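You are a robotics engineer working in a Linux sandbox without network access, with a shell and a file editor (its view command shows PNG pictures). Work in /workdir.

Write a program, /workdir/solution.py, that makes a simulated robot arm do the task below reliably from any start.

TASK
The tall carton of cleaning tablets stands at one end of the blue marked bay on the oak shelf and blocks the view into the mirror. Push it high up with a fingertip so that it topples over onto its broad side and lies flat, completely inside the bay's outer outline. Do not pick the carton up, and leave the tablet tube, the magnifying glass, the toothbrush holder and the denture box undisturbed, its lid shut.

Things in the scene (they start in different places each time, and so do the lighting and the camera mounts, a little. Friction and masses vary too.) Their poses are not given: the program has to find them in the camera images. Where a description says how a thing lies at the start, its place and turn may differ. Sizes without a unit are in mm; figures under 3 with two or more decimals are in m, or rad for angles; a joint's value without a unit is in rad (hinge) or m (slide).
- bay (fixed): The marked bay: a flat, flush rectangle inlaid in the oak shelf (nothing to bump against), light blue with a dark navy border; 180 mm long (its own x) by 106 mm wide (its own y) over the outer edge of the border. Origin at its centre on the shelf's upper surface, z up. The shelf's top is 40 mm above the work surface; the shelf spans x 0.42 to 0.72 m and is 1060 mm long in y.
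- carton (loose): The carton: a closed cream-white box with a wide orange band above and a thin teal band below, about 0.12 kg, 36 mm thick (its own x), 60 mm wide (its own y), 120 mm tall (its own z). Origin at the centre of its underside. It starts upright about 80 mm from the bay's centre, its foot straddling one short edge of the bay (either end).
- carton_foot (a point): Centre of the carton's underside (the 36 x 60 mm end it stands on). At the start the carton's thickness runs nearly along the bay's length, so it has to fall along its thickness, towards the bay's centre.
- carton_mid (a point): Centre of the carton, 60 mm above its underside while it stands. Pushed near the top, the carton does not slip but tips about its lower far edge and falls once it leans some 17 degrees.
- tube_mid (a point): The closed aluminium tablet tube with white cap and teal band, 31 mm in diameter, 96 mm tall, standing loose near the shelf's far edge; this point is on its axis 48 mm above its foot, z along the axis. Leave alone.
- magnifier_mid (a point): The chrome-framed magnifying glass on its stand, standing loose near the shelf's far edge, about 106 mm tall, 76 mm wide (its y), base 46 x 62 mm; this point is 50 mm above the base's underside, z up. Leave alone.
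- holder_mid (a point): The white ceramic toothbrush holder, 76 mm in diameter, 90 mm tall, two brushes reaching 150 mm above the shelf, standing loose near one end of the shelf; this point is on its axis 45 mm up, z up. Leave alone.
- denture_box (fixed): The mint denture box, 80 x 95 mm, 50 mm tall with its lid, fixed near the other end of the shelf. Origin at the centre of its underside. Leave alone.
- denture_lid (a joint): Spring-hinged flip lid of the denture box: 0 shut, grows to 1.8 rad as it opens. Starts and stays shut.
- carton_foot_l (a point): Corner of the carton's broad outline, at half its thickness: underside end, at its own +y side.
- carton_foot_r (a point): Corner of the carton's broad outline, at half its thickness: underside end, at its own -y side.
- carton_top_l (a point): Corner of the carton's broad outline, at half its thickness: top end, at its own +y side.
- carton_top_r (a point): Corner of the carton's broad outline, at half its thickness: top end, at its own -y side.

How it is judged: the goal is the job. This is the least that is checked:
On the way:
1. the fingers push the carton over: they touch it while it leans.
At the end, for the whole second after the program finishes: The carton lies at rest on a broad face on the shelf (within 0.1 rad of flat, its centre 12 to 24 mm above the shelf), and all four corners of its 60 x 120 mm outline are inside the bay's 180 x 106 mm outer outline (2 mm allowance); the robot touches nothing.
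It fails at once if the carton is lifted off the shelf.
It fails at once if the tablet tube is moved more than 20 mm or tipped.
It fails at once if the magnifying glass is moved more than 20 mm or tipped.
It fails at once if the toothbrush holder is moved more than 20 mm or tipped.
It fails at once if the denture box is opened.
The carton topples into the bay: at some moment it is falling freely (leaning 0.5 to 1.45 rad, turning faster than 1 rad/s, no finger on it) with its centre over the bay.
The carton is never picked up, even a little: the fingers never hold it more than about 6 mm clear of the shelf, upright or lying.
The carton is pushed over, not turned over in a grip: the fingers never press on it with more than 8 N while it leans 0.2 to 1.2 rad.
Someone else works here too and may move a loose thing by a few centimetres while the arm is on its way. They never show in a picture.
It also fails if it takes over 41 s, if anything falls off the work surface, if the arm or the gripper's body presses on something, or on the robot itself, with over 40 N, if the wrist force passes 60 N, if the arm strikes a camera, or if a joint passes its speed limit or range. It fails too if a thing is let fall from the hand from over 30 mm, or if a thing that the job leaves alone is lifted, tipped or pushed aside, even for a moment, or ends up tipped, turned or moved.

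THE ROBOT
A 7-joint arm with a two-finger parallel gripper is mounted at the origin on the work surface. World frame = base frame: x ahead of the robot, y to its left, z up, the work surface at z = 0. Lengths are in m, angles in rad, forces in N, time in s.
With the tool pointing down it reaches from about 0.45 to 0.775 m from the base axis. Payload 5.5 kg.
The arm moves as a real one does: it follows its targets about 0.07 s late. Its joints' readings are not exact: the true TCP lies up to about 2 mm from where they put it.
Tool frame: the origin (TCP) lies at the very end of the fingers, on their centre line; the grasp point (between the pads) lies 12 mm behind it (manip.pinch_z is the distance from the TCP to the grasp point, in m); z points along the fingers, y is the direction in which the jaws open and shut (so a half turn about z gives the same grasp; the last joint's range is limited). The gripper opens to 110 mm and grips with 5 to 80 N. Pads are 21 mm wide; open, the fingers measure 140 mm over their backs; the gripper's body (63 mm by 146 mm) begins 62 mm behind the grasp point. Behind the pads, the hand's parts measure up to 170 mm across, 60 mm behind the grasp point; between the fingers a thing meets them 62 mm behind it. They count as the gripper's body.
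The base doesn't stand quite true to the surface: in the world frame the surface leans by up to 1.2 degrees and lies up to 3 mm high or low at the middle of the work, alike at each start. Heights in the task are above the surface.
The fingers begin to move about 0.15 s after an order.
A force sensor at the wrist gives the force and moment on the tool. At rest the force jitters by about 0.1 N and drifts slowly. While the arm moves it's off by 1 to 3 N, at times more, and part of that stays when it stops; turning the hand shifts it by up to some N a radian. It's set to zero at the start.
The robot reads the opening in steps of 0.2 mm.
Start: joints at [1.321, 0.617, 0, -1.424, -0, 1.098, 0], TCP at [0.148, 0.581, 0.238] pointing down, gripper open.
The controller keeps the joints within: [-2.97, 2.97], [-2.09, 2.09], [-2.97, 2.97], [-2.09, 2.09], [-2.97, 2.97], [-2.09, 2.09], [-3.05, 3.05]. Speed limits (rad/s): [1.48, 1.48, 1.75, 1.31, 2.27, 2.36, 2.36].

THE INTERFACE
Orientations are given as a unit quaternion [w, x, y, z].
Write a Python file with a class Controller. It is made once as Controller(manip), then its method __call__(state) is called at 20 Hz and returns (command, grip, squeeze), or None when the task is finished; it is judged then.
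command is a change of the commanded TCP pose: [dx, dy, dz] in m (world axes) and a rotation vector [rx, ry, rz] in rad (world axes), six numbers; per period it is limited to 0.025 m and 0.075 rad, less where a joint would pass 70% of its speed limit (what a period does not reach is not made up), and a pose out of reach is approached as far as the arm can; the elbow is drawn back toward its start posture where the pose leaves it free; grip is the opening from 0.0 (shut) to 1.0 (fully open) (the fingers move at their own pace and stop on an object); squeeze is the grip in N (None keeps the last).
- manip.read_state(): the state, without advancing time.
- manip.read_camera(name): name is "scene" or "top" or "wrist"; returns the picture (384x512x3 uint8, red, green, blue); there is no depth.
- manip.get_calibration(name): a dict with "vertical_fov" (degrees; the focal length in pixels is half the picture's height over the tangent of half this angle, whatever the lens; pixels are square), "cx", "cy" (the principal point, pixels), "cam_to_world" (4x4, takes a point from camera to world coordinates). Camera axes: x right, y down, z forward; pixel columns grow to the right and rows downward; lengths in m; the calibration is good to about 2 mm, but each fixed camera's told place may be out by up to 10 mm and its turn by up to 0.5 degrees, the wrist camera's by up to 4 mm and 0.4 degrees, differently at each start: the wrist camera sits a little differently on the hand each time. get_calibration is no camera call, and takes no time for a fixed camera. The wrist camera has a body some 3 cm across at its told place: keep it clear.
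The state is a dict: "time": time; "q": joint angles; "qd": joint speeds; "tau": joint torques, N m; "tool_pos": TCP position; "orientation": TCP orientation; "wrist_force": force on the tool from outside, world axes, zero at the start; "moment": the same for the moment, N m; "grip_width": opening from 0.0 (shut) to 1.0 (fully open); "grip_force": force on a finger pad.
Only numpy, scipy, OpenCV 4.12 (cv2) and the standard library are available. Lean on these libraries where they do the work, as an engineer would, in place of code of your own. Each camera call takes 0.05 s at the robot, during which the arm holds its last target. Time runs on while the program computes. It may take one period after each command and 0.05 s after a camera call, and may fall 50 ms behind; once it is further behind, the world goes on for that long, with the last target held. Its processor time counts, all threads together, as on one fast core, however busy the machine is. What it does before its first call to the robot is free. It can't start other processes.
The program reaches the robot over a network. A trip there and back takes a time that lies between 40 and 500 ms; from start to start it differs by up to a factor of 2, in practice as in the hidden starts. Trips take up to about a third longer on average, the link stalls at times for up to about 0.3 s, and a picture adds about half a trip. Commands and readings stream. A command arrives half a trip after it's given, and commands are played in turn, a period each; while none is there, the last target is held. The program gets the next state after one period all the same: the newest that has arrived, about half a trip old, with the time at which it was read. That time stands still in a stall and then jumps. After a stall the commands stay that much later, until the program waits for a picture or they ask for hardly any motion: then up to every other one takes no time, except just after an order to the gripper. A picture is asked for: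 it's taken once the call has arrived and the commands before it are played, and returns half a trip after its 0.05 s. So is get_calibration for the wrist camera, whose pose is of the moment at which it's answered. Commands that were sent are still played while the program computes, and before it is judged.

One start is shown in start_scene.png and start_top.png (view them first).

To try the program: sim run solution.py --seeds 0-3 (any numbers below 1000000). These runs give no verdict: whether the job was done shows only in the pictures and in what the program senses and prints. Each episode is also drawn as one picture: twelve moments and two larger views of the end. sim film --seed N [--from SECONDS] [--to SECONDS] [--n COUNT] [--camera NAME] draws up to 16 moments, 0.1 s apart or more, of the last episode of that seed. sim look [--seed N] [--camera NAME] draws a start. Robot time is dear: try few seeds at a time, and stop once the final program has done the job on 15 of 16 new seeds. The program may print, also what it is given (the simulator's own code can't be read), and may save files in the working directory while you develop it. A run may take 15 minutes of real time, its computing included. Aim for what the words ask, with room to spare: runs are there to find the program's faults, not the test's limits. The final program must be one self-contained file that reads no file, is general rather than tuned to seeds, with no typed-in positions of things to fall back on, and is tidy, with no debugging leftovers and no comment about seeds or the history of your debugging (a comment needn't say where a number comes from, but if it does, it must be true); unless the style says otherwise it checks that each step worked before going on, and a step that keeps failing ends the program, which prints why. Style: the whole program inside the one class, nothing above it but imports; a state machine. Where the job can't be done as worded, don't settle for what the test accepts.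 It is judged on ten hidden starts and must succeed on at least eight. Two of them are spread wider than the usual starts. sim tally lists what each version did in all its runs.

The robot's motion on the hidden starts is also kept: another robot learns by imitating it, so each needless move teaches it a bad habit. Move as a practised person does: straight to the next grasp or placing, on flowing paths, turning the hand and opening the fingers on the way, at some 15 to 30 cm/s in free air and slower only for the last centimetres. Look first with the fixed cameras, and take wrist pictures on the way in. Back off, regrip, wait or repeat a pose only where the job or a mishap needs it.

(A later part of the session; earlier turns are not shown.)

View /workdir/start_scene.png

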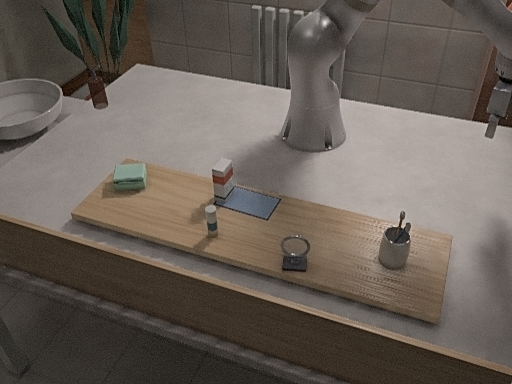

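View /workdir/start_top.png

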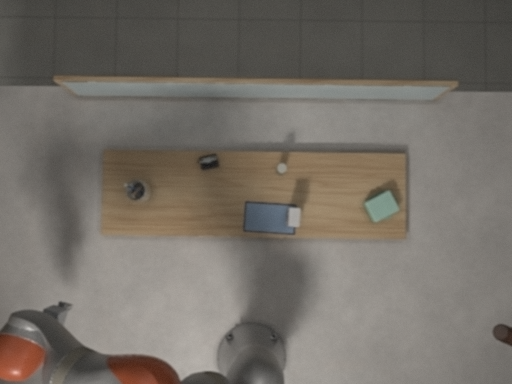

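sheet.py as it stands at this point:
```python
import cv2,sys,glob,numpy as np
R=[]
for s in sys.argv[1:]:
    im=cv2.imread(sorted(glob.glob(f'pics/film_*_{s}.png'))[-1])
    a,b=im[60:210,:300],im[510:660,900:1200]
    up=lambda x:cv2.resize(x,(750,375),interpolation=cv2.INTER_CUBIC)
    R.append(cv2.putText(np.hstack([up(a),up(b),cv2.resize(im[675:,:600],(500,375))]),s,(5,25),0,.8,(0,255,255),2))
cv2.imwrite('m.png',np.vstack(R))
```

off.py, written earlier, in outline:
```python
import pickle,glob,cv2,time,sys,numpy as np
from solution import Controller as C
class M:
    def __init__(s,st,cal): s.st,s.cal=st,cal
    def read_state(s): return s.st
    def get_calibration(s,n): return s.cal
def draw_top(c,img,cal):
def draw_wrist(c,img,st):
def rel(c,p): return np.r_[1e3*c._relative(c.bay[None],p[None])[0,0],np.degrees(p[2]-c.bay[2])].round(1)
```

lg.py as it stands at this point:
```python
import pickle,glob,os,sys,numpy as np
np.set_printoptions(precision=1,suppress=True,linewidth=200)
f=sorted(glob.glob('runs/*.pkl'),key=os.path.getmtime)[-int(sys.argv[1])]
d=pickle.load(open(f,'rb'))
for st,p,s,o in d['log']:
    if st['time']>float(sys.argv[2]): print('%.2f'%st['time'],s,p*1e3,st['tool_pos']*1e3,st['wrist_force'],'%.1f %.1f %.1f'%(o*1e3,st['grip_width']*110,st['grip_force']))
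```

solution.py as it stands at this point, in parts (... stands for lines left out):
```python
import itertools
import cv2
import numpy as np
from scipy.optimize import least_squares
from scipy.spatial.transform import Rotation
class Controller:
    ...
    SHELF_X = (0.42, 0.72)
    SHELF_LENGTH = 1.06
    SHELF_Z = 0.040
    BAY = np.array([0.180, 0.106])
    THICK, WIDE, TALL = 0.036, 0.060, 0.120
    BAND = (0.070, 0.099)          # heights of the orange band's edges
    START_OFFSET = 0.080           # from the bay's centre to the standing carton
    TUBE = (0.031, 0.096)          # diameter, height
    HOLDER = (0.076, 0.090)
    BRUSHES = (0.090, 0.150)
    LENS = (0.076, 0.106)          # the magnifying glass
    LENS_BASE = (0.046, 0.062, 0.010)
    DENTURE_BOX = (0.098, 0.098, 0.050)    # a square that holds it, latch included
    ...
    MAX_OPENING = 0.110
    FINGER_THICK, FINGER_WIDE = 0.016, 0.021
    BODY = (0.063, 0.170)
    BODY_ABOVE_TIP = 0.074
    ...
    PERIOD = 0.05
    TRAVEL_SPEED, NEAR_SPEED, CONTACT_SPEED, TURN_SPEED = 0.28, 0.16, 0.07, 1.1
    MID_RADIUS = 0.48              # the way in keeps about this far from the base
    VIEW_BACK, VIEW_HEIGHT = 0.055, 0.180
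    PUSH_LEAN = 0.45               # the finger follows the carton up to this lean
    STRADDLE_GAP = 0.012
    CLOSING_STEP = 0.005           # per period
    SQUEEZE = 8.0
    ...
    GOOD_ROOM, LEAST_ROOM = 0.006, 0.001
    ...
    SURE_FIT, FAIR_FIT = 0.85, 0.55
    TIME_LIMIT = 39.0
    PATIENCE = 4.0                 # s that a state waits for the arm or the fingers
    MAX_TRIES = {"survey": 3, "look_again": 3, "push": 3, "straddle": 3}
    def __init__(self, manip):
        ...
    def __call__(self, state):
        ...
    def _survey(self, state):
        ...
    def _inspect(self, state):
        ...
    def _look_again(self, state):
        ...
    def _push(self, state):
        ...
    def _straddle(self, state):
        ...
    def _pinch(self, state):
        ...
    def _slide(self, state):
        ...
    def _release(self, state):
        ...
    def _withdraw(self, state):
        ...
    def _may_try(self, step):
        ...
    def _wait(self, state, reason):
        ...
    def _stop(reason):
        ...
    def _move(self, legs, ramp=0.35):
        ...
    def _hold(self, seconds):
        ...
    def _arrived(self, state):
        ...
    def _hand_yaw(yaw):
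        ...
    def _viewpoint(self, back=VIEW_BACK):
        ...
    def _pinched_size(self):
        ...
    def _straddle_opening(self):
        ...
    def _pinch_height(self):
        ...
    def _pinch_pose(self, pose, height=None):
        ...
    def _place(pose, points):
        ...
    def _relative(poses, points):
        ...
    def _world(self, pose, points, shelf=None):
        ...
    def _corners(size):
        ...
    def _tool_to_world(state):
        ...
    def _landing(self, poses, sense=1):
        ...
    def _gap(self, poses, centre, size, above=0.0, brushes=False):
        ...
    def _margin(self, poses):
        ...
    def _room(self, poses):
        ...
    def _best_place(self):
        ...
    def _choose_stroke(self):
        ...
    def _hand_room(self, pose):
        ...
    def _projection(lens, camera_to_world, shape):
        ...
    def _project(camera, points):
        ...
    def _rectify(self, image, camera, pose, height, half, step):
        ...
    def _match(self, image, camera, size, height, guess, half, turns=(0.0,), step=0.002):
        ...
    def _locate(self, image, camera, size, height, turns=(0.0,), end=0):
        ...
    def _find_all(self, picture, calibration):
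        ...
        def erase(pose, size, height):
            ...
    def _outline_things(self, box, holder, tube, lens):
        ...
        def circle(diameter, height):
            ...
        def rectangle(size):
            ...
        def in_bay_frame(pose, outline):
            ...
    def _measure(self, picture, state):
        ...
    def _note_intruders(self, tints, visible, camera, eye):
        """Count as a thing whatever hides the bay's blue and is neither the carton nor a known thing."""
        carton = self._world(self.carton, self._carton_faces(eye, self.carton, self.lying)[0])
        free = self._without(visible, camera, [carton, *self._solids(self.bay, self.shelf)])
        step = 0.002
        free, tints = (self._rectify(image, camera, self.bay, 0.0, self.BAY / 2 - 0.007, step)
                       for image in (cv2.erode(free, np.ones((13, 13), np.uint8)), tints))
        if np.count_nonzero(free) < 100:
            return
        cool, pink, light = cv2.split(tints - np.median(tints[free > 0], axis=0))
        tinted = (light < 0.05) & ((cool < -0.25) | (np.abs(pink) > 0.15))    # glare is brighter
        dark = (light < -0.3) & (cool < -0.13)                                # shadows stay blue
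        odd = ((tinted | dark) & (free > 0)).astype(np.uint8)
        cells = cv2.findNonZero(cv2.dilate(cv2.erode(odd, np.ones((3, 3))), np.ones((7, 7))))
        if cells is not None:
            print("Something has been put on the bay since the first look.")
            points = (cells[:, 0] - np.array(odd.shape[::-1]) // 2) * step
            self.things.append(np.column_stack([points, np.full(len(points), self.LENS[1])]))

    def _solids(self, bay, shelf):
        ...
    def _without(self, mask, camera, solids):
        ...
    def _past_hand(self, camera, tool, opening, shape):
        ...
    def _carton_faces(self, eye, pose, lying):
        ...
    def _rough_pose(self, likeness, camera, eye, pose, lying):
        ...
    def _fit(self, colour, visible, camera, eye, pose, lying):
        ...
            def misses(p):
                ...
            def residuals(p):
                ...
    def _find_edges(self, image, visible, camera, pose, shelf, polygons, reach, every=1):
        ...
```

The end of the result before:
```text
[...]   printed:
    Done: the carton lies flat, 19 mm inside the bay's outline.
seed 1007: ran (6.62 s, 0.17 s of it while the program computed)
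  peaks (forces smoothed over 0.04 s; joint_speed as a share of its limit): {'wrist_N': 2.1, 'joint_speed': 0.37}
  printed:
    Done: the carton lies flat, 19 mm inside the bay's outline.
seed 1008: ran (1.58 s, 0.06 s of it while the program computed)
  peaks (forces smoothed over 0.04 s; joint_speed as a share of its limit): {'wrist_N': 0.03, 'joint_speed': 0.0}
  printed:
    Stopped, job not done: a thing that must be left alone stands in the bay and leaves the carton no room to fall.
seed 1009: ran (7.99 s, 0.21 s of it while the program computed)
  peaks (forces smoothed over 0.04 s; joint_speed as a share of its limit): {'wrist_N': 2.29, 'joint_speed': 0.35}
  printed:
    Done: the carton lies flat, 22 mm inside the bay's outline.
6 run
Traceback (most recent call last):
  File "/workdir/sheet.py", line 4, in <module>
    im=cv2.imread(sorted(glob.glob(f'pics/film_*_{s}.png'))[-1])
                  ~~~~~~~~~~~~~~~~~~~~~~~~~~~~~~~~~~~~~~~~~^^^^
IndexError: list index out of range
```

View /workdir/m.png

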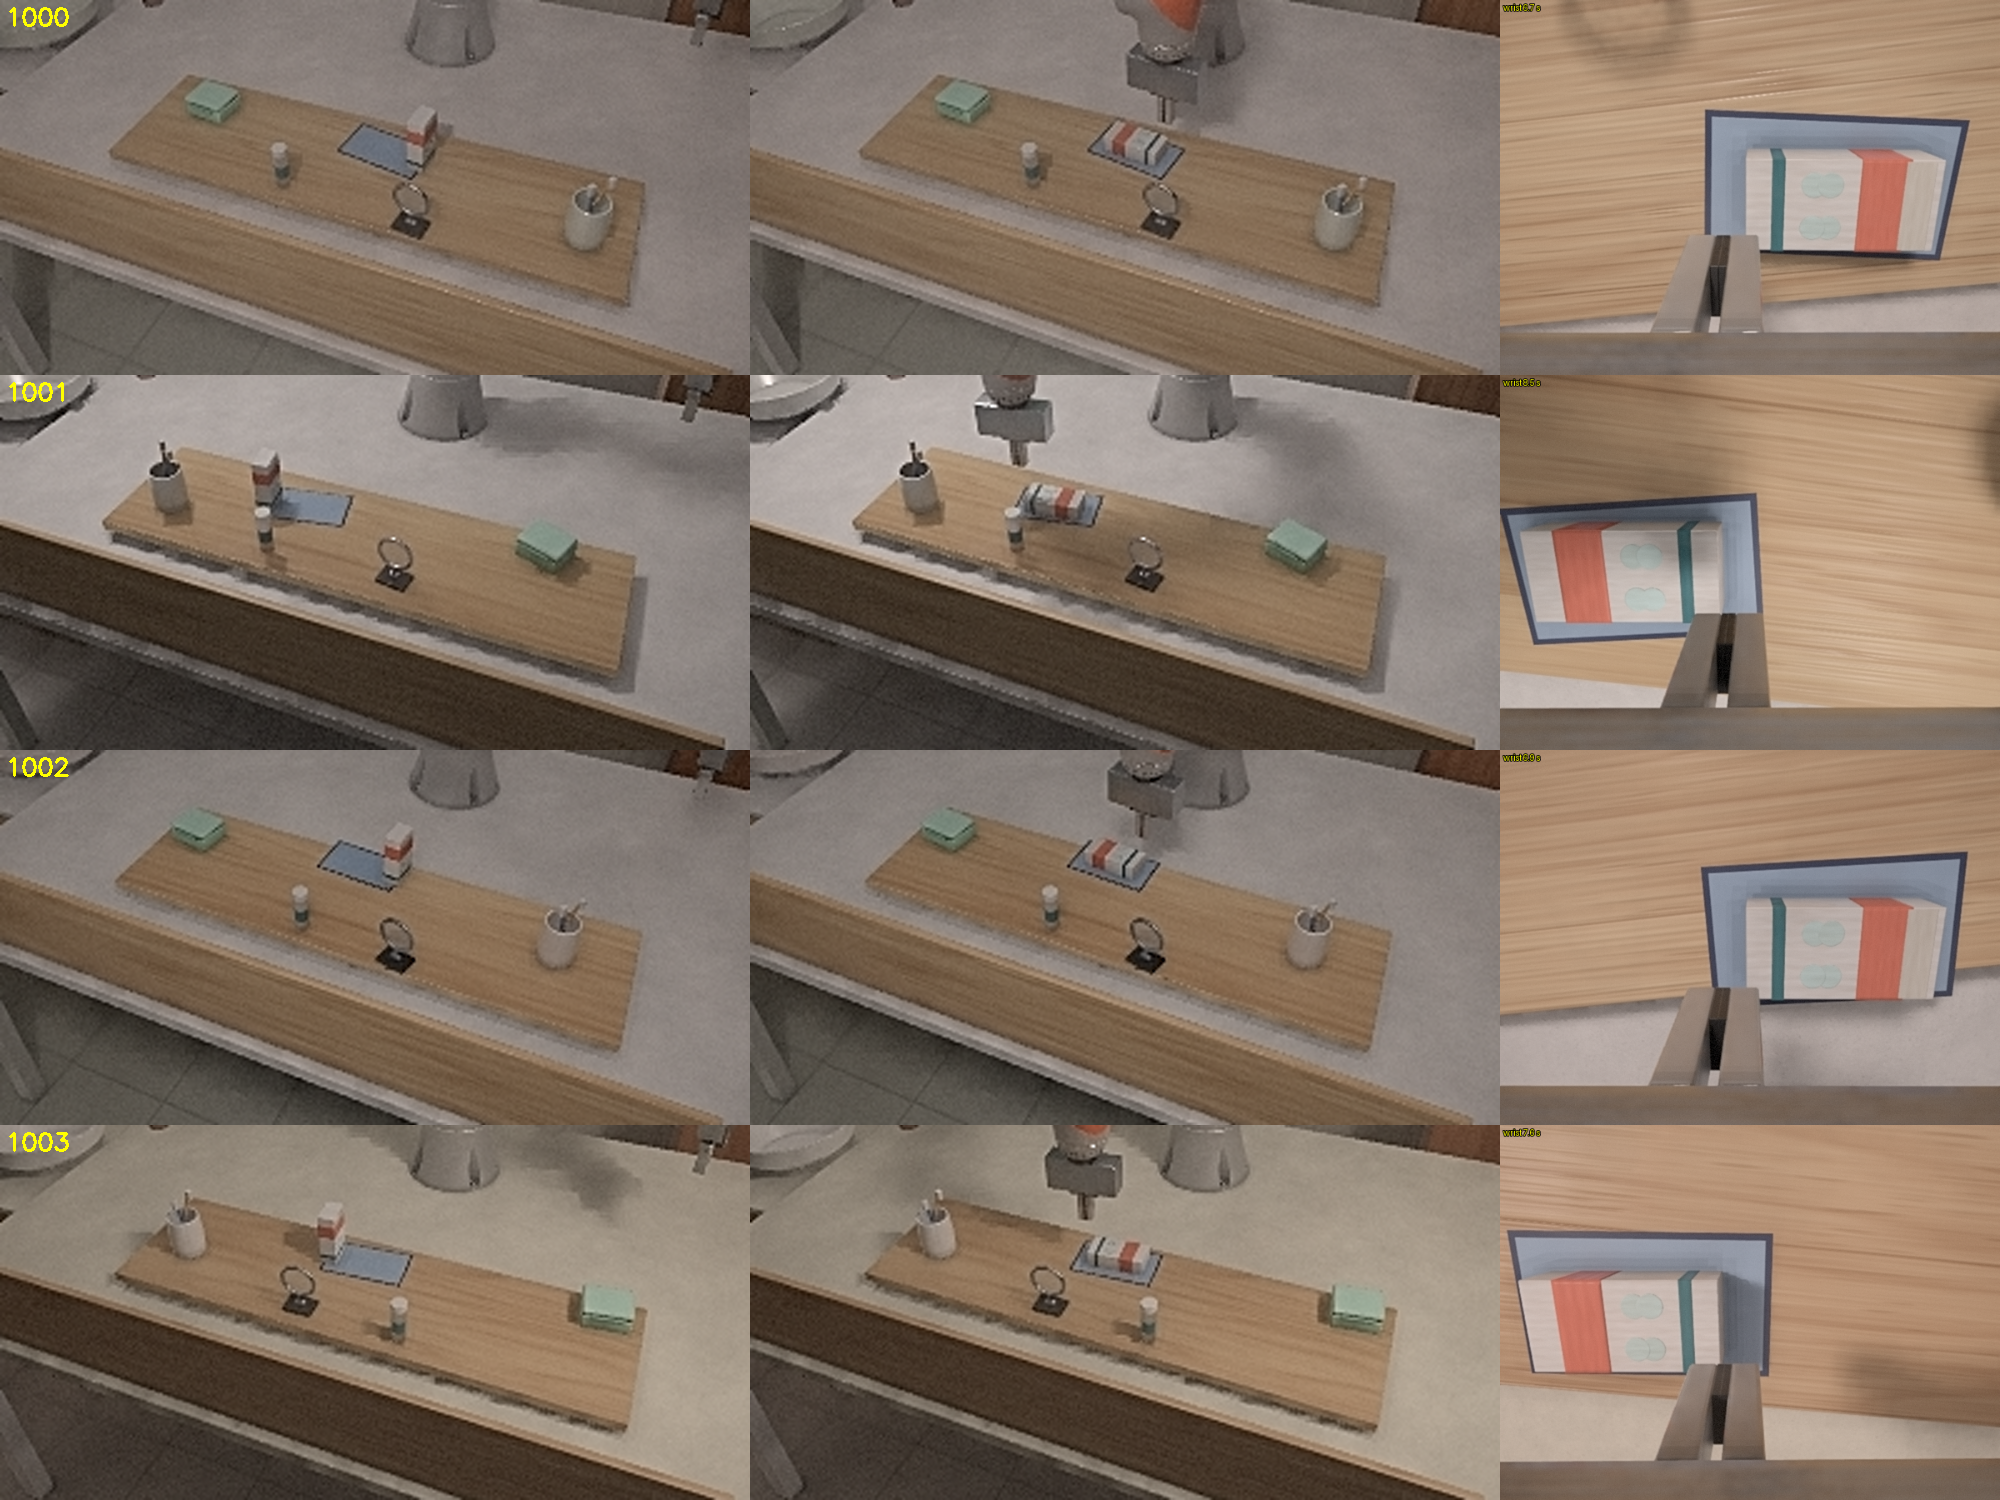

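```bash
cd /workdir; ls pics | grep -E "100[4-9]"; for s in 1004 1005 1006 1007 1008 1009; do sim film --seed $s --n 2 --camera scene; done; sim film --seed 1005 --n 16 --camera wrist; sim look --seed 1008 --camera top; sim look --seed 1008 --camera scene
```

```text
film_35_1004.png
film_35_1005.png
film_35_1006.png
film_35_1007.png
film_35_1009.png
picture: /workdir/pics/part_1_1004.png
picture: /workdir/pics/part_2_1005.png
picture: /workdir/pics/part_3_1006.png
picture: /workdir/pics/part_4_1007.png
picture: /workdir/pics/part_5_1008.png
picture: /workdir/pics/part_6_1009.png
picture: /workdir/pics/part_7_1005.png
picture: /workdir/pics/look_90.png
picture: /workdir/pics/look_91.png
```

```bash
cd /workdir; python3 sheet.py 1004 1005 1006 1007 1009; python3 -c "
from off import *
pr=pickle.load(open(glob.glob('data/probe*')[0],'rb')); cal=pr['top'][1]
c=C(M(pr['state'],pr['wrist'][1])); img=cv2.imread('pics/look_90.png')[...,::-1].copy(); c._find_all(img,cal); print(c._best_place()[1],[ (t.mean(0)*1e3).round() for t in c.things])
a=draw_top(c,img,cal)[390:780,255:1305]; b=cv2.resize(cv2.imread('pics/look_91.png')[150:300,80:430],None,fx=3,fy=3,interpolation=cv2.INTER_CUBIC)
cv2.imwrite('m0.png',np.vstack([a,b]))"
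```

View /workdir/m.png

View /workdir/m0.png

View /workdir/pics/part_7_1005.png

```text
-0.0093158324616005 [array([ 180., -187.,   50.]), array([-508.,   68.,   90.]), array([32.,  5., 96.]), array([-222.,  100.,   47.])]
```

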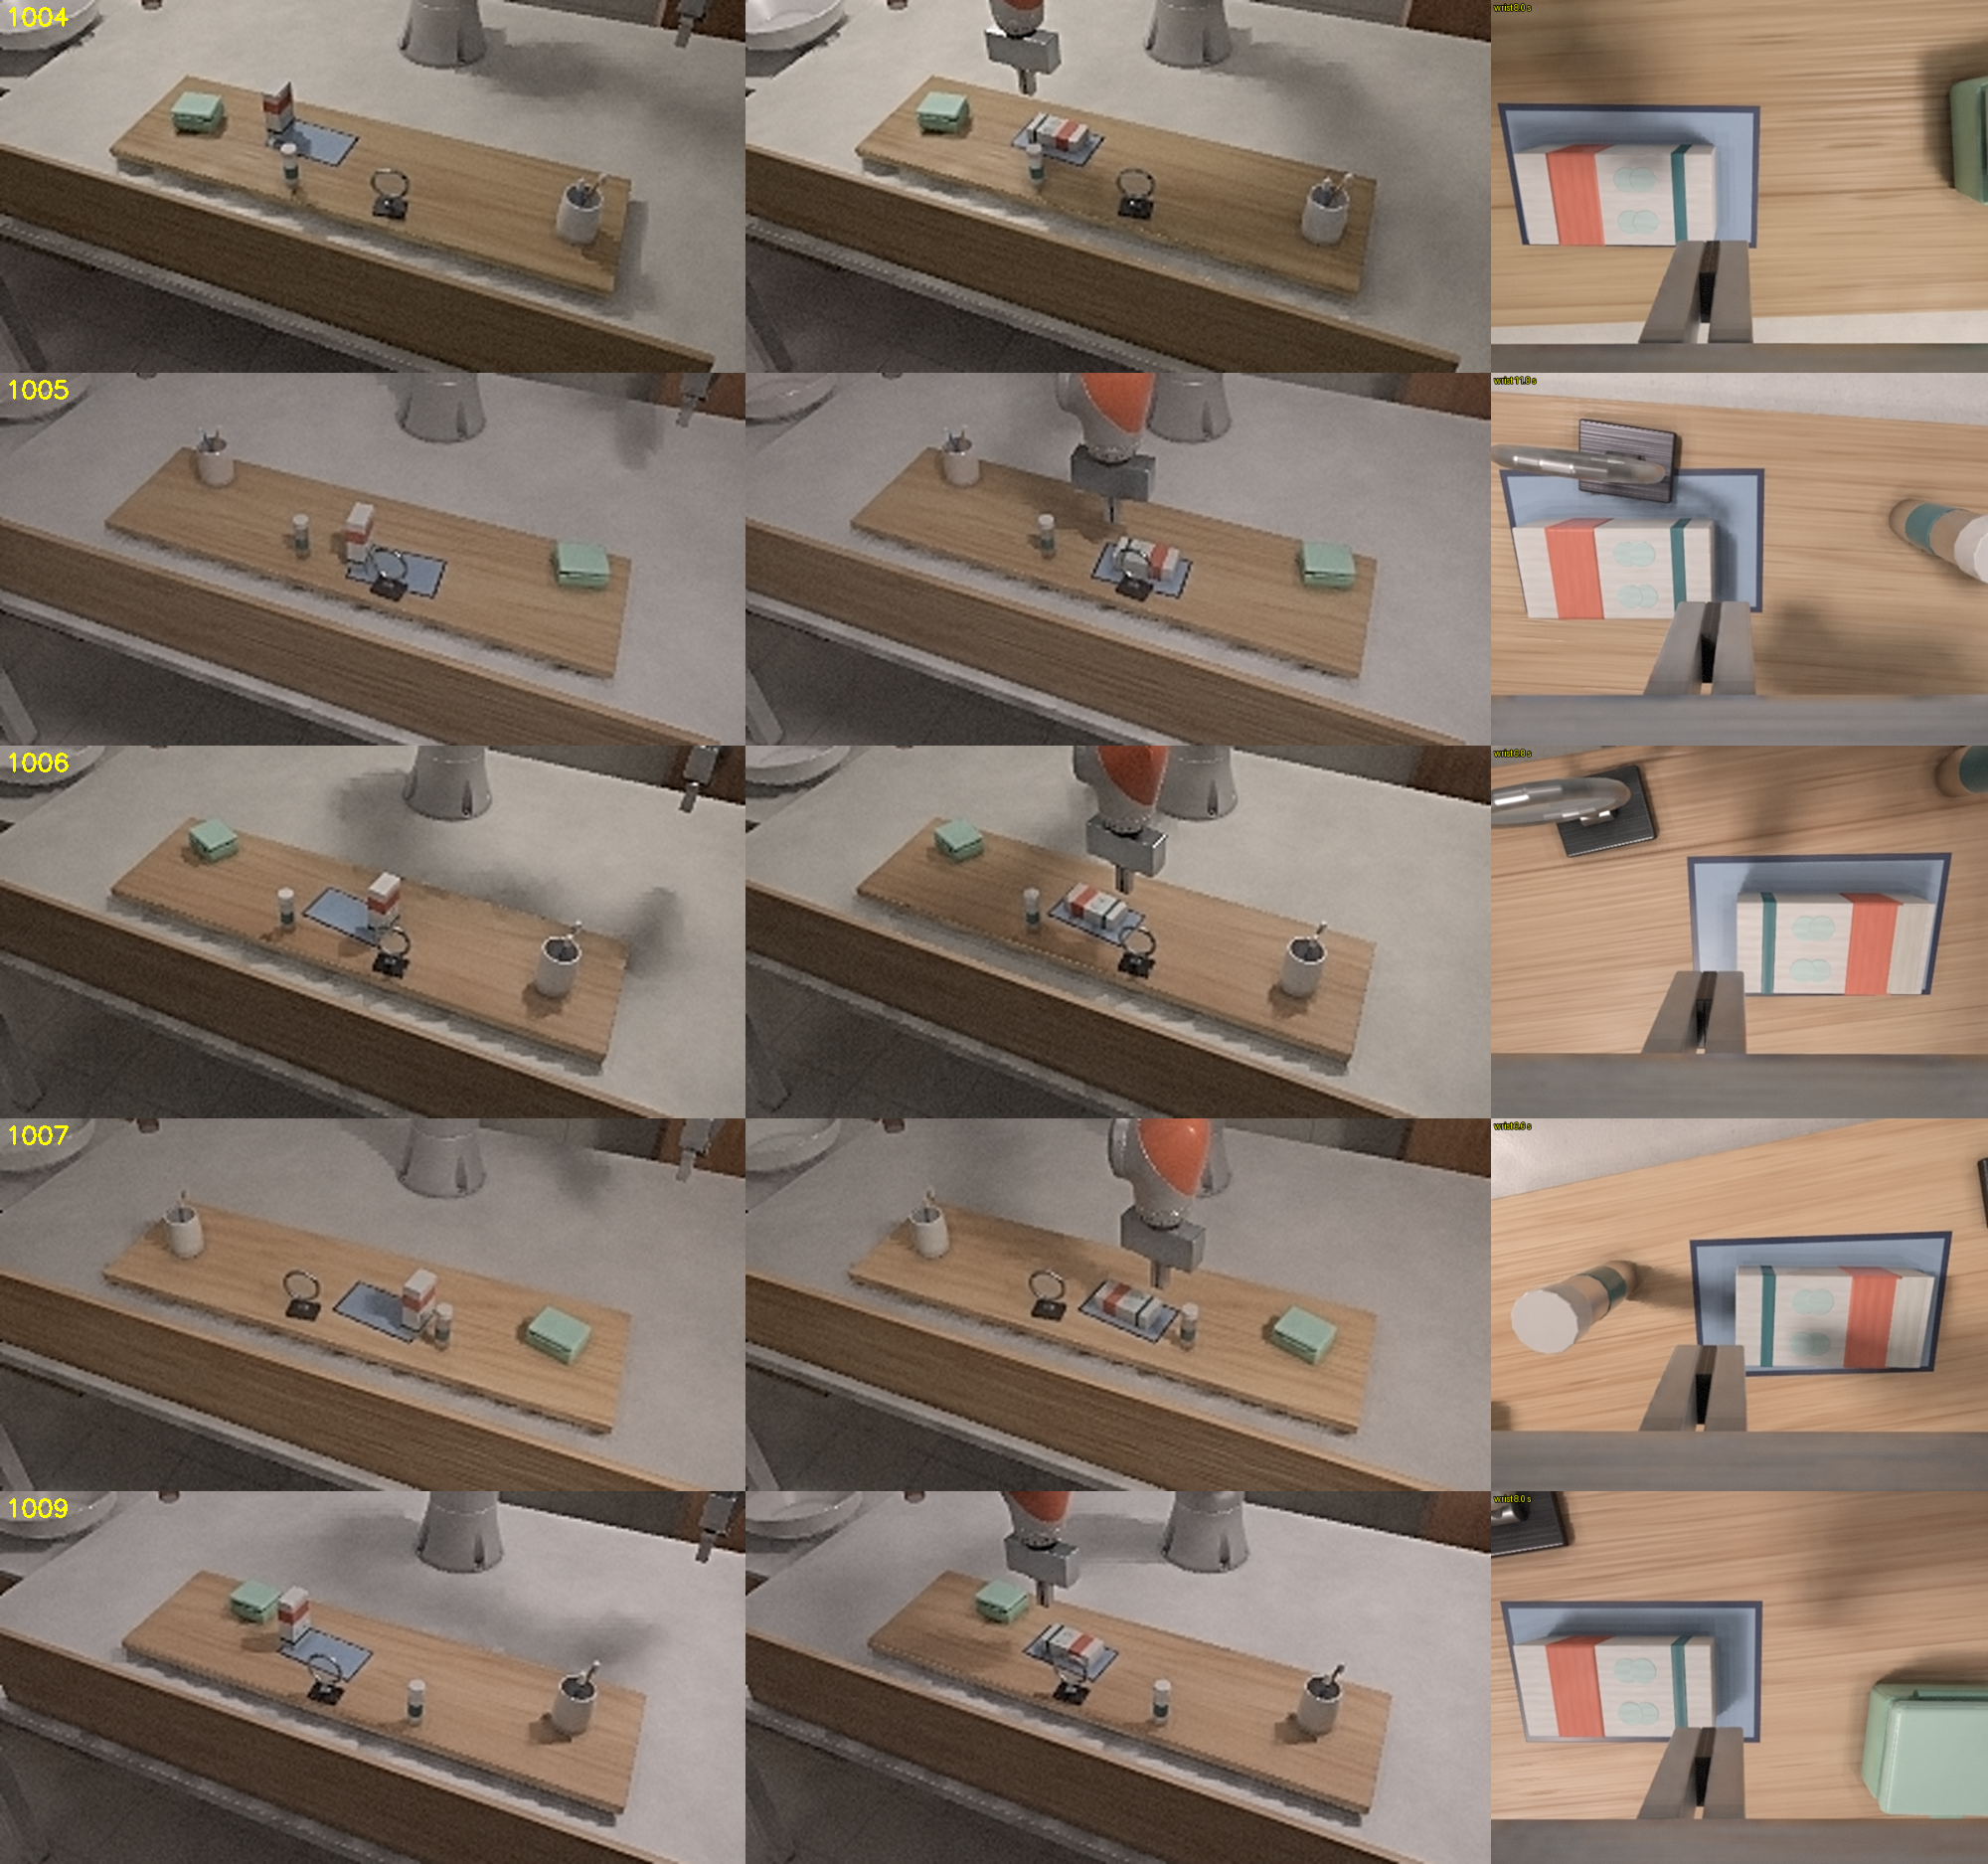

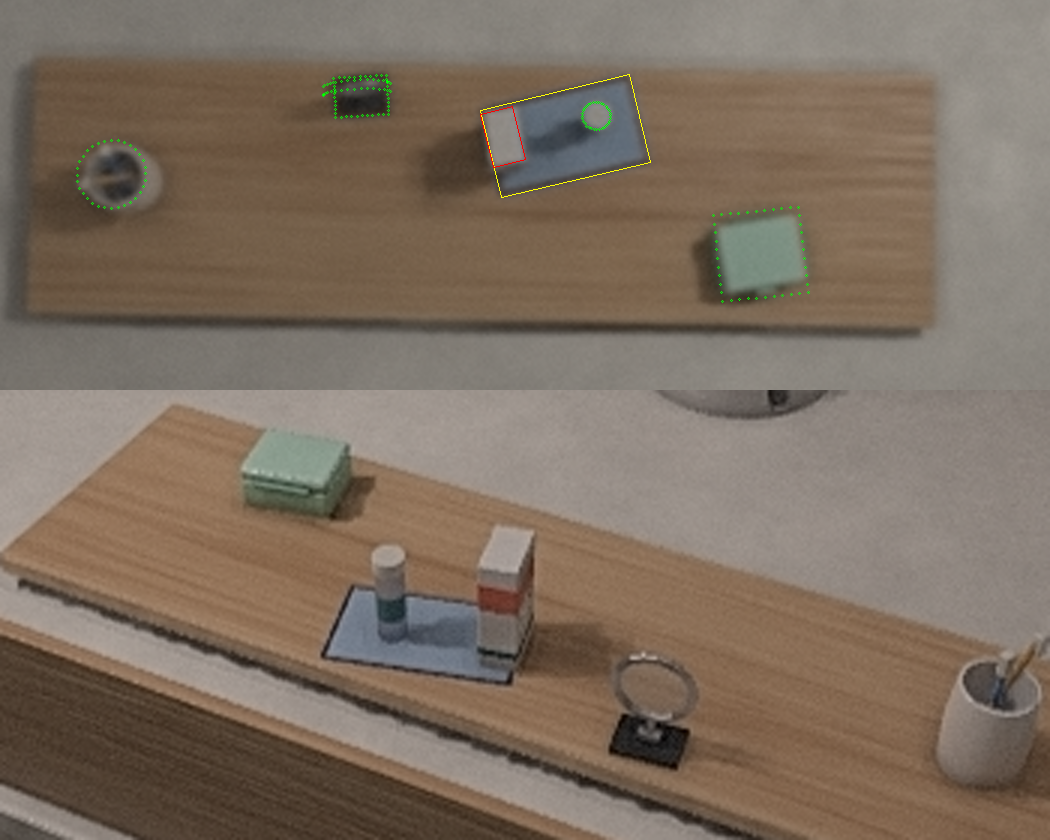

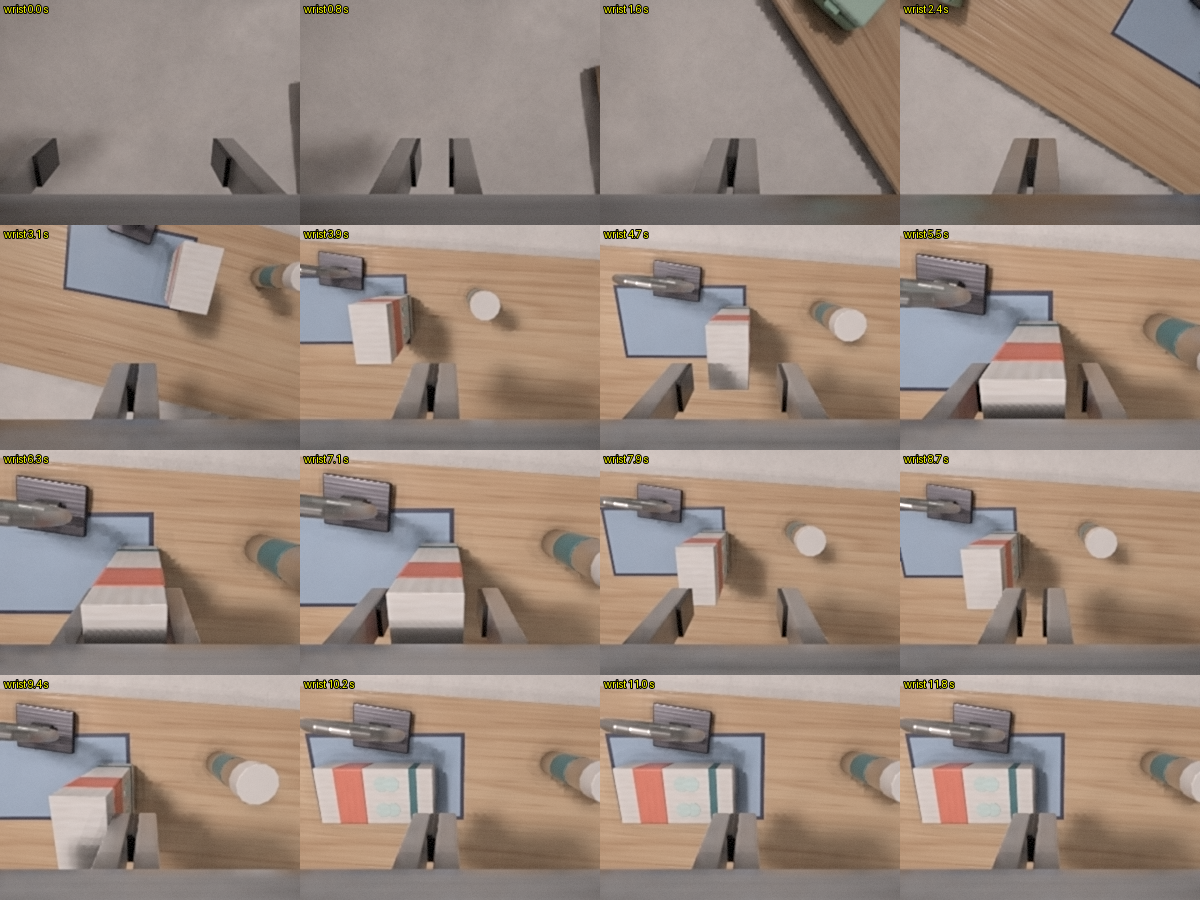

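```bash
cd /workdir; sim run solution.py --seeds 1010-1012; sim run solution.py --seeds 1013-1015; python3 sheet.py $(for s in 1010 1011 1012 1013 1014 1015; do ls pics/film_*_$s.png >/dev/null 2>&1 && echo $s; done); md5sum solution.py; sim tally
```

View /workdir/m.png

```text
seed 1010: ran (6.92 s, 0.24 s of it while the program computed)
  peaks (forces smoothed over 0.04 s; joint_speed as a share of its limit): {'wrist_N': 2.09, 'joint_speed': 0.36}
  printed:
    Done: the carton lies flat, 19 mm inside the bay's outline.
seed 1011: ran (7.58 s, 0.69 s of it while the program computed)
  peaks (forces smoothed over 0.04 s; joint_speed as a share of its limit): {'wrist_N': 2.92, 'joint_speed': 0.34}
  printed:
    Done: the carton lies flat, 15 mm inside the bay's outline.
seed 1012: ran (6.98 s, 0.24 s of it while the program computed)
  peaks (forces smoothed over 0.04 s; joint_speed as a share of its limit): {'wrist_N': 2.09, 'joint_speed': 0.35}
  printed:
    Done: the carton lies flat, 18 mm inside the bay's outline.
seed 1010 drawn, picture: /workdir/pics/film_38_1010.png
seed 1011 drawn, picture: /workdir/pics/film_38_1011.png
seed 1012 drawn, picture: /workdir/pics/film_38_1012.png
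3 run
seed 1013: ran (8.39 s, 0.28 s of it while the program computed)
  peaks (forces smoothed over 0.04 s; joint_speed as a share of its limit): {'wrist_N': 7.81, 'joint_speed': 0.36}
  printed:
    Something has been put on the bay since the first look.
    Done: the carton lies flat, 20 mm inside the bay's outline.
seed 1014: ran (7.09 s, 0.23 s of it while the program computed)
  peaks (forces smoothed over 0.04 s; joint_speed as a share of its limit): {'wrist_N': 7.91, 'joint_speed': 0.36}
  printed:
    Done: the carton lies flat, 21 mm inside the bay's outline.
seed 1015: ran (6.93 s, 0.28 s of it while the program computed)
  peaks (forces smoothed over 0.04 s; joint_speed as a share of its limit): {'wrist_N': 7.28, 'joint_speed': 0.38}
  printed:
    Done: the carton lies flat, 19 mm inside the bay's outline.
seed 1013 drawn, picture: /workdir/pics/film_41_1013.png
seed 1014 drawn, picture: /workdir/pics/film_41_1014.png
seed 1015 drawn, picture: /workdir/pics/film_41_1015.png
3 run
b2635a7b49b009c453471eeed334703a  solution.py
version 1, probe.py: 1 runs, on seeds 1; peak wrist force 0 N, highest fall 0 mm, largest shift of a thing to be left alone 0 mm
version 2, explore.py: 4 runs, on seeds 0-3; peak wrist force 8 N, highest fall 0 mm, largest shift of a thing to be left alone 0 mm
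version 3, dev.py: 5 runs, on seeds 4-8; peak wrist force 8 N, highest fall 0 mm, largest shift of a thing to be left alone 0 mm
version 4, dev.py: 2 runs, on seeds 24,37; peak wrist force 6 N, highest fall 0 mm, largest shift of a thing to be left alone 0 mm
version 5, dev.py: 5 runs, on seeds 43-44,63-64,66; peak wrist force 8 N, highest fall 0 mm, largest shift of a thing to be left alone 0 mm
version 6, gridrun.py: 2 runs, on seeds 46,53; peak wrist force 8 N, highest fall 0 mm, largest shift of a thing to be left alone 0 mm
version 7, dev.py: 4 runs, on seeds 52-53,63,66; peak wrist force 8 N, highest fall 0 mm, largest shift of a thing to be left alone 0 mm
version 8, faultB.py: 1 runs, on seeds 17; peak wrist force 17 N, highest fall 0 mm, largest shift of a thing to be left alone 0 mm
version 9, faultC.py: 1 runs, on seeds 19; peak wrist force 8 N, highest fall 0 mm, largest shift of a thing to be left alone 0 mm
version 10, solution.py as it stands: 16 runs, on seeds 1000-1015; peak wrist force 8 N, highest fall 0 mm, largest shift of a thing to be left alone 0 mm
```

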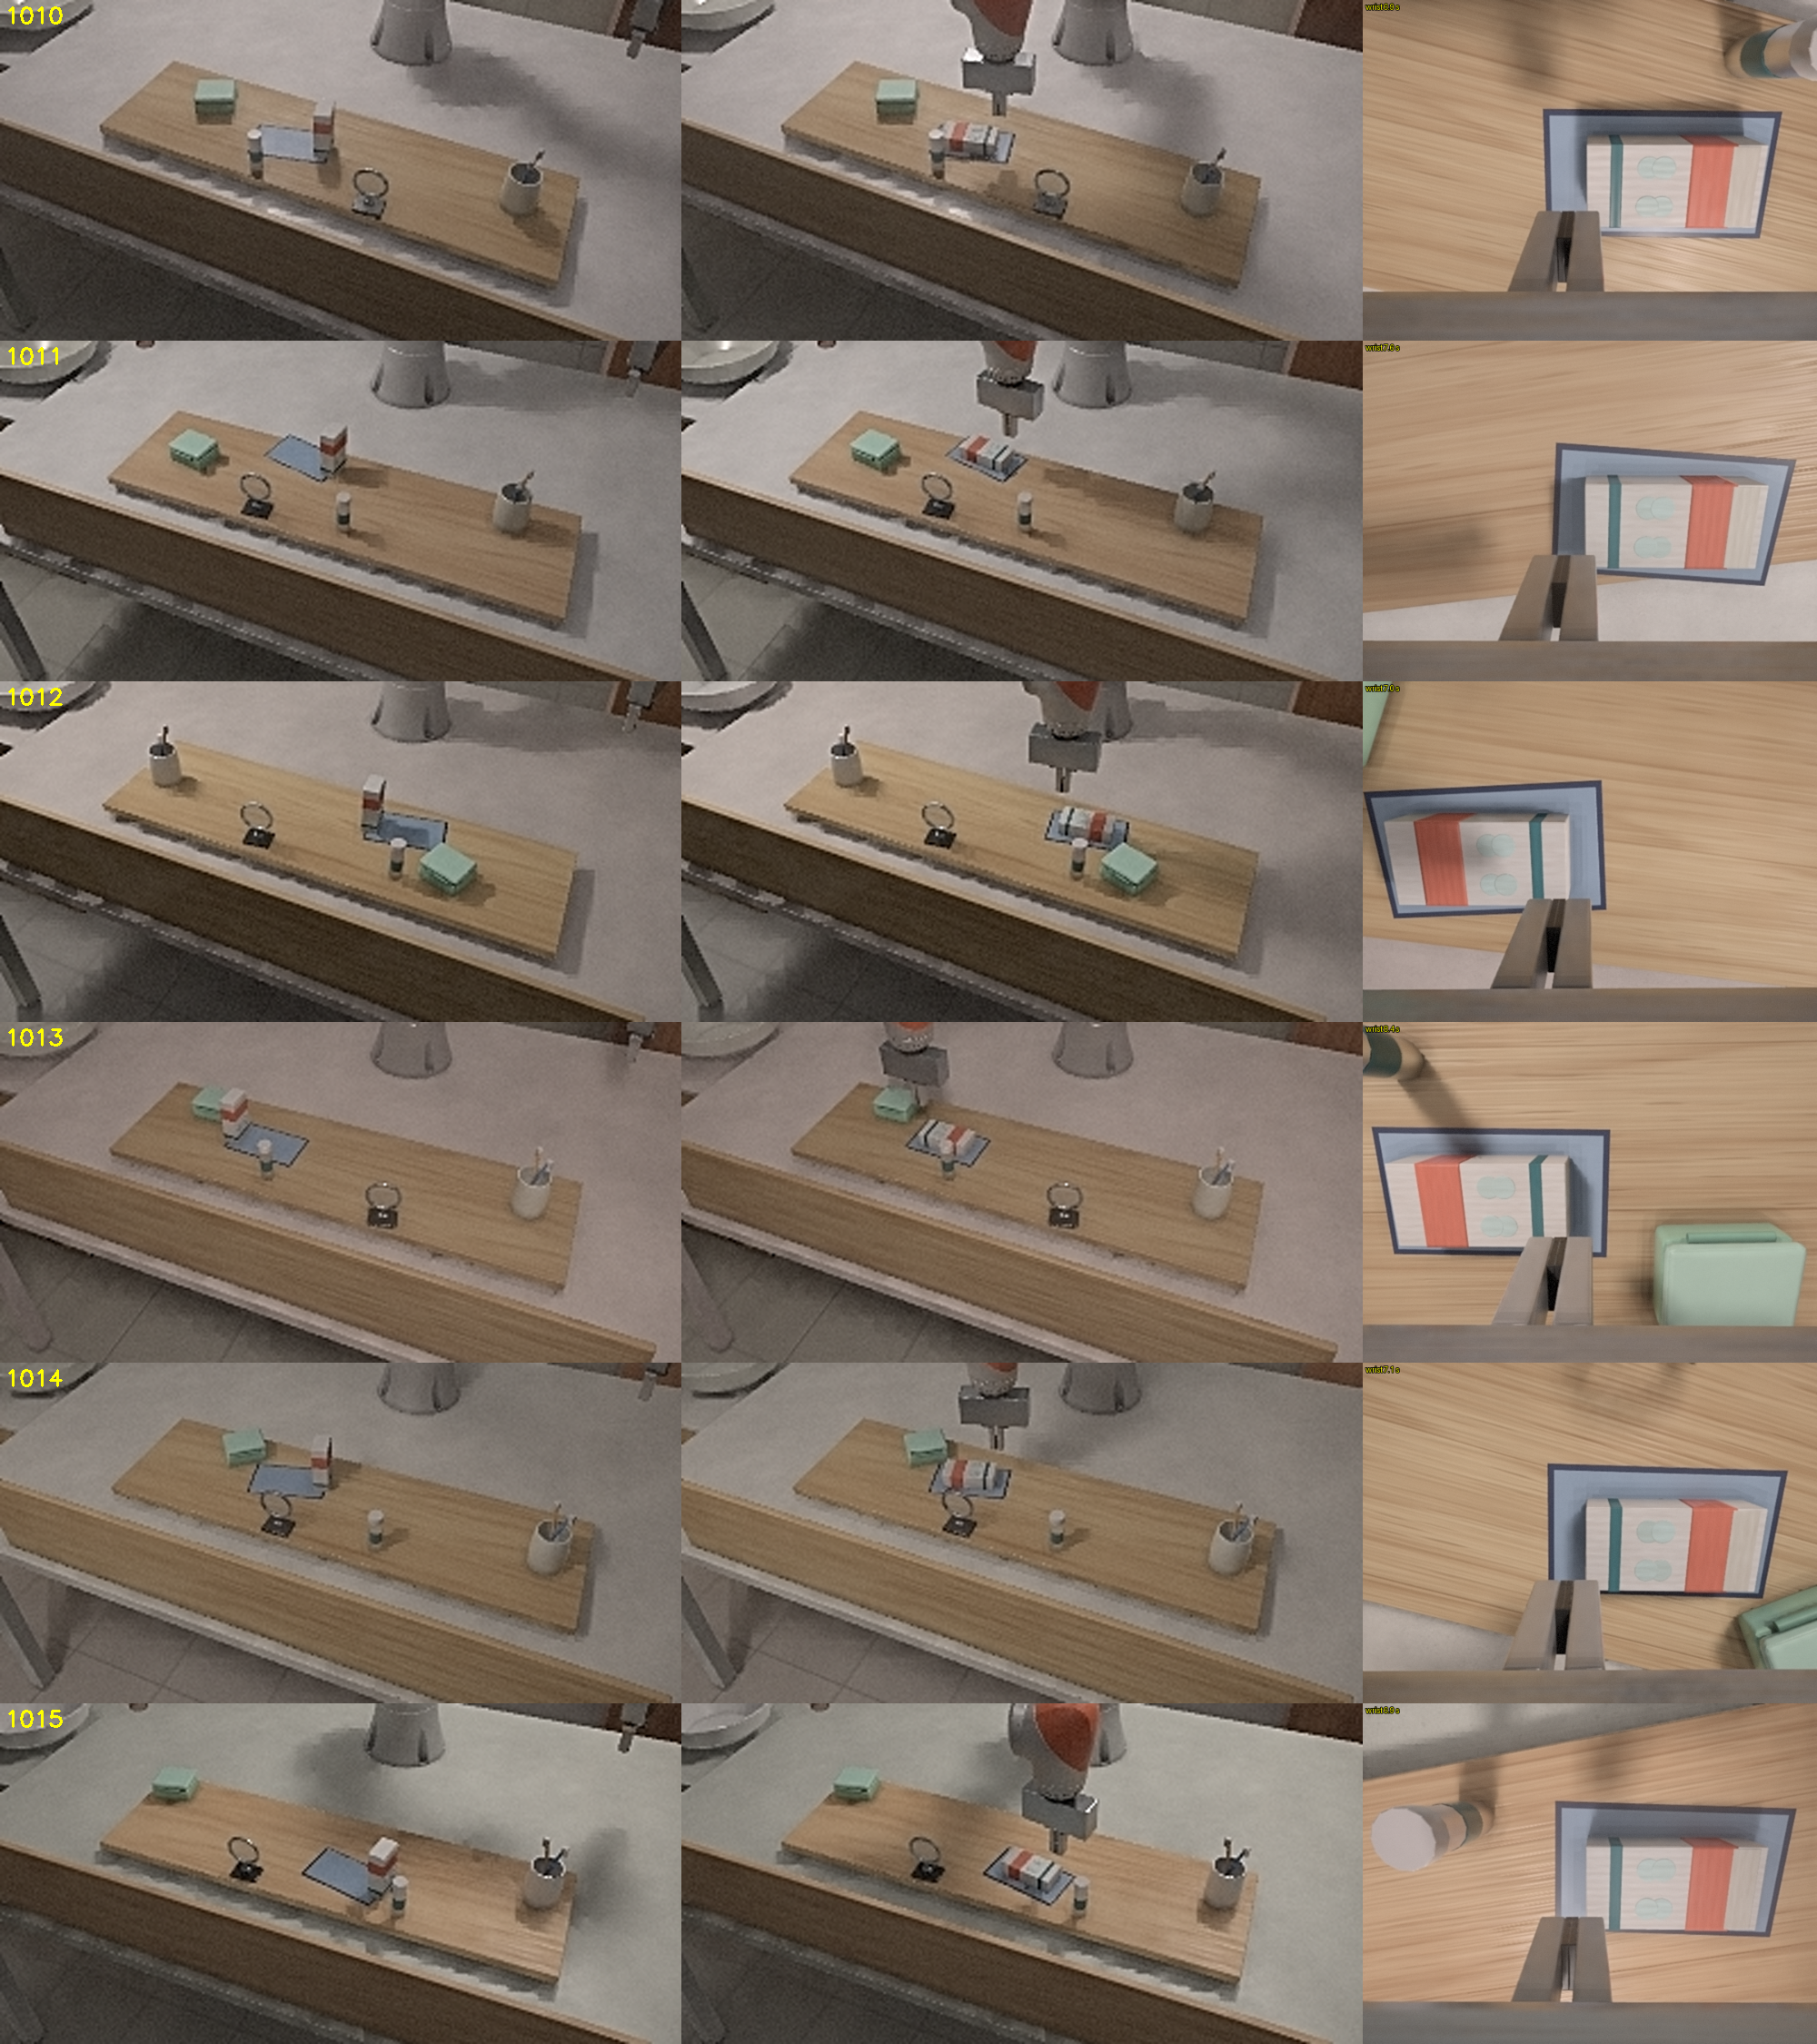

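```bash
cd /workdir; cat > t13.py <<'E'
from off import *
import os
src=open('solution.py').read().replace("        tinted = (light < 0.05)","        self.dbg=(cool,pink,light,free)\n        tinted = (light < 0.05)")
ns={}; exec(src,ns); K=ns['Controller']
k3=np.ones((3,3),np.uint8)
def worst(x,m):
    return cv2.dilate(np.where(m,x,9).astype(np.float32),k3).min()
for f in sorted(glob.glob('runs/*.pkl'),key=os.path.getmtime):
    d=pickle.load(open(f,'rb')); top=[p for p in d['pics'] if p['name']=='top'][0]
    W=[p for p in d['pics'] if p['name']=='wrist']
    if len(d['fits'])==4 and not d['fits'][-1]['attrs']['lying']: W=W[:1]
    out=[]
    for k,p in enumerate(W):
      for drop in ((0,1) if k==0 else (0,)):
        c=K(M(d['first'],d['lens'])); c._find_all(top['img'],top['cal']); c.dbg=None
        if drop: c.things=c.things[:2]
        if d['fits'] and k>0: a=d['fits'][k]['attrs']; c.carton=a['carton'].copy(); c.lying=bool(a['lying']); c.bay=a['bay'].copy()
        import io,contextlib
        with contextlib.redirect_stdout(io.StringIO()): c._measure(p['img'],p['state'])
        if c.dbg is None or (drop and len(c.things)==2): continue
        cool,pink,light,free=c.dbg; fr=free>0
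        out.append('%s t%.2f d%.2f p%.2f'%('REAL' if drop else 'L' if c.lying else 'U',worst(cool,fr&(light<.05)),worst(cool,fr&(light<-.3)),worst(-abs(pink),fr&(light<.05))))
    print(f[-9:-4],' | '.join(out))
E
python3 t13.py; sim film --seed 1013 --from 4.6 --to 7.6 --n 4 --camera wrist
```

```text
27304 U t-0.03 d9.00 p-0.01 | L t-0.02 d9.00 p-0.02
27773 U t-0.01 d9.00 p-0.00 | L t-0.03 d-0.01 p-0.02
28074 U t-0.02 d0.00 p-0.01 | L t-0.03 d-0.02 p-0.02
28419 U t-0.02 d9.00 p-0.00 | L t-0.04 d9.00 p-0.02
32957 U t-0.02 d-0.01 p-0.01 | L t-0.04 d-0.04 p-0.02
56483 U t-0.02 d9.00 p-0.01 | REAL t-0.68 d-0.68 p-0.33 | U t-0.04 d9.00 p-0.01 | L t-0.03 d-0.02 p-0.01
64988 U t-0.02 d9.00 p-0.01 | REAL t-0.35 d9.00 p-0.27 | U t-0.02 d9.00 p-0.01 | L t-0.02 d9.00 p-0.00
13763 U t-0.03 d0.10 p-0.00 | L t-0.08 d9.00 p-0.02
22288 U t-0.02 d-0.02 p-0.01
30020 U t-0.02 d9.00 p-0.00 | L t-0.03 d-0.02 p-0.02
37511 U t-0.05 d9.00 p-0.01 | REAL t-0.35 d-0.30 p-0.04
42883 U t-0.08 d-0.08 p-0.01 | L t-0.12 d9.00 p-0.04
31153 U t-0.07 d-0.07 p-0.01 | U t-0.05 d-0.05 p-0.01 | U t-0.04 d9.00 p-0.01 | U t-0.02 d9.00 p-0.00 | U t-0.06 d-0.06 p-0.01 | U t-0.03 d-0.03 p-0.01 | U t-0.07 d-0.07 p-0.01 | U t-0.05 d-0.05 p-0.01 | U t-0.06 d-0.06 p-0.01
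38047 U t-0.05 d9.00 p-0.01 | U t-0.06 d9.00 p-0.01 | U t-0.05 d9.00 p-0.01 | U t-0.06 d9.00 p-0.00 | U t-0.04 d9.00 p-0.00 | U t-0.05 d9.00 p-0.00 | U t-0.03 d9.00 p-0.00 | U t-0.06 d9.00 p-0.00 | U t-0.07 d9.00 p-0.01 | U t-0.07 d9.00 p-0.01
93135 U t-0.02 d-0.02 p-0.00 | L t-0.03 d9.00 p-0.02
01507 U t-0.04 d9.00 p-0.01 | REAL t-0.36 d-0.30 p-0.04 | U t-0.05 d9.00 p-0.01 | L t-0.07 d9.00 p-0.01
07004 U t-0.05 d9.00 p-0.01 | L t-0.04 d-0.00 p-0.01
14575 U t-0.05 d0.02 p-0.01 | REAL t-0.71 d-0.39 p-0.23 | U t-0.06 d0.03 p-0.01 | L t-0.02 d9.00 p-0.00
06786 U t-0.03 d9.00 p-0.00 | U t-0.03 d9.00 p-0.00 | L t-0.12 d0.04 p-0.01 | L t-0.02 d0.00 p-0.01
17796 U t-0.04 d9.00 p-0.00 | U t-0.04 d9.00 p-0.00 | U t-0.04 d9.00 p-0.00 | L t-0.12 d-0.05 p-0.02
picture: /workdir/pics/part_8_1013.png
```

```bash
cd /workdir; mkdir -p scratch; for f in *; do case $f in solution.py|start_*.png|pics|scratch) ;; *) mv "$f" scratch/;; esac; done; ls; md5sum solution.py; grep -nE "open\(|pickle|seed|debug" solution.py; sim tally | tail -1
```

```text
pics
scratch
solution.py
start_scene.png
start_top.png
b2635a7b49b009c453471eeed334703a  solution.py
version 10, solution.py as it stands: 16 runs, on seeds 1000-1015; peak wrist force 8 N, highest fall 0 mm, largest shift of a thing to be left alone 0 mm
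```

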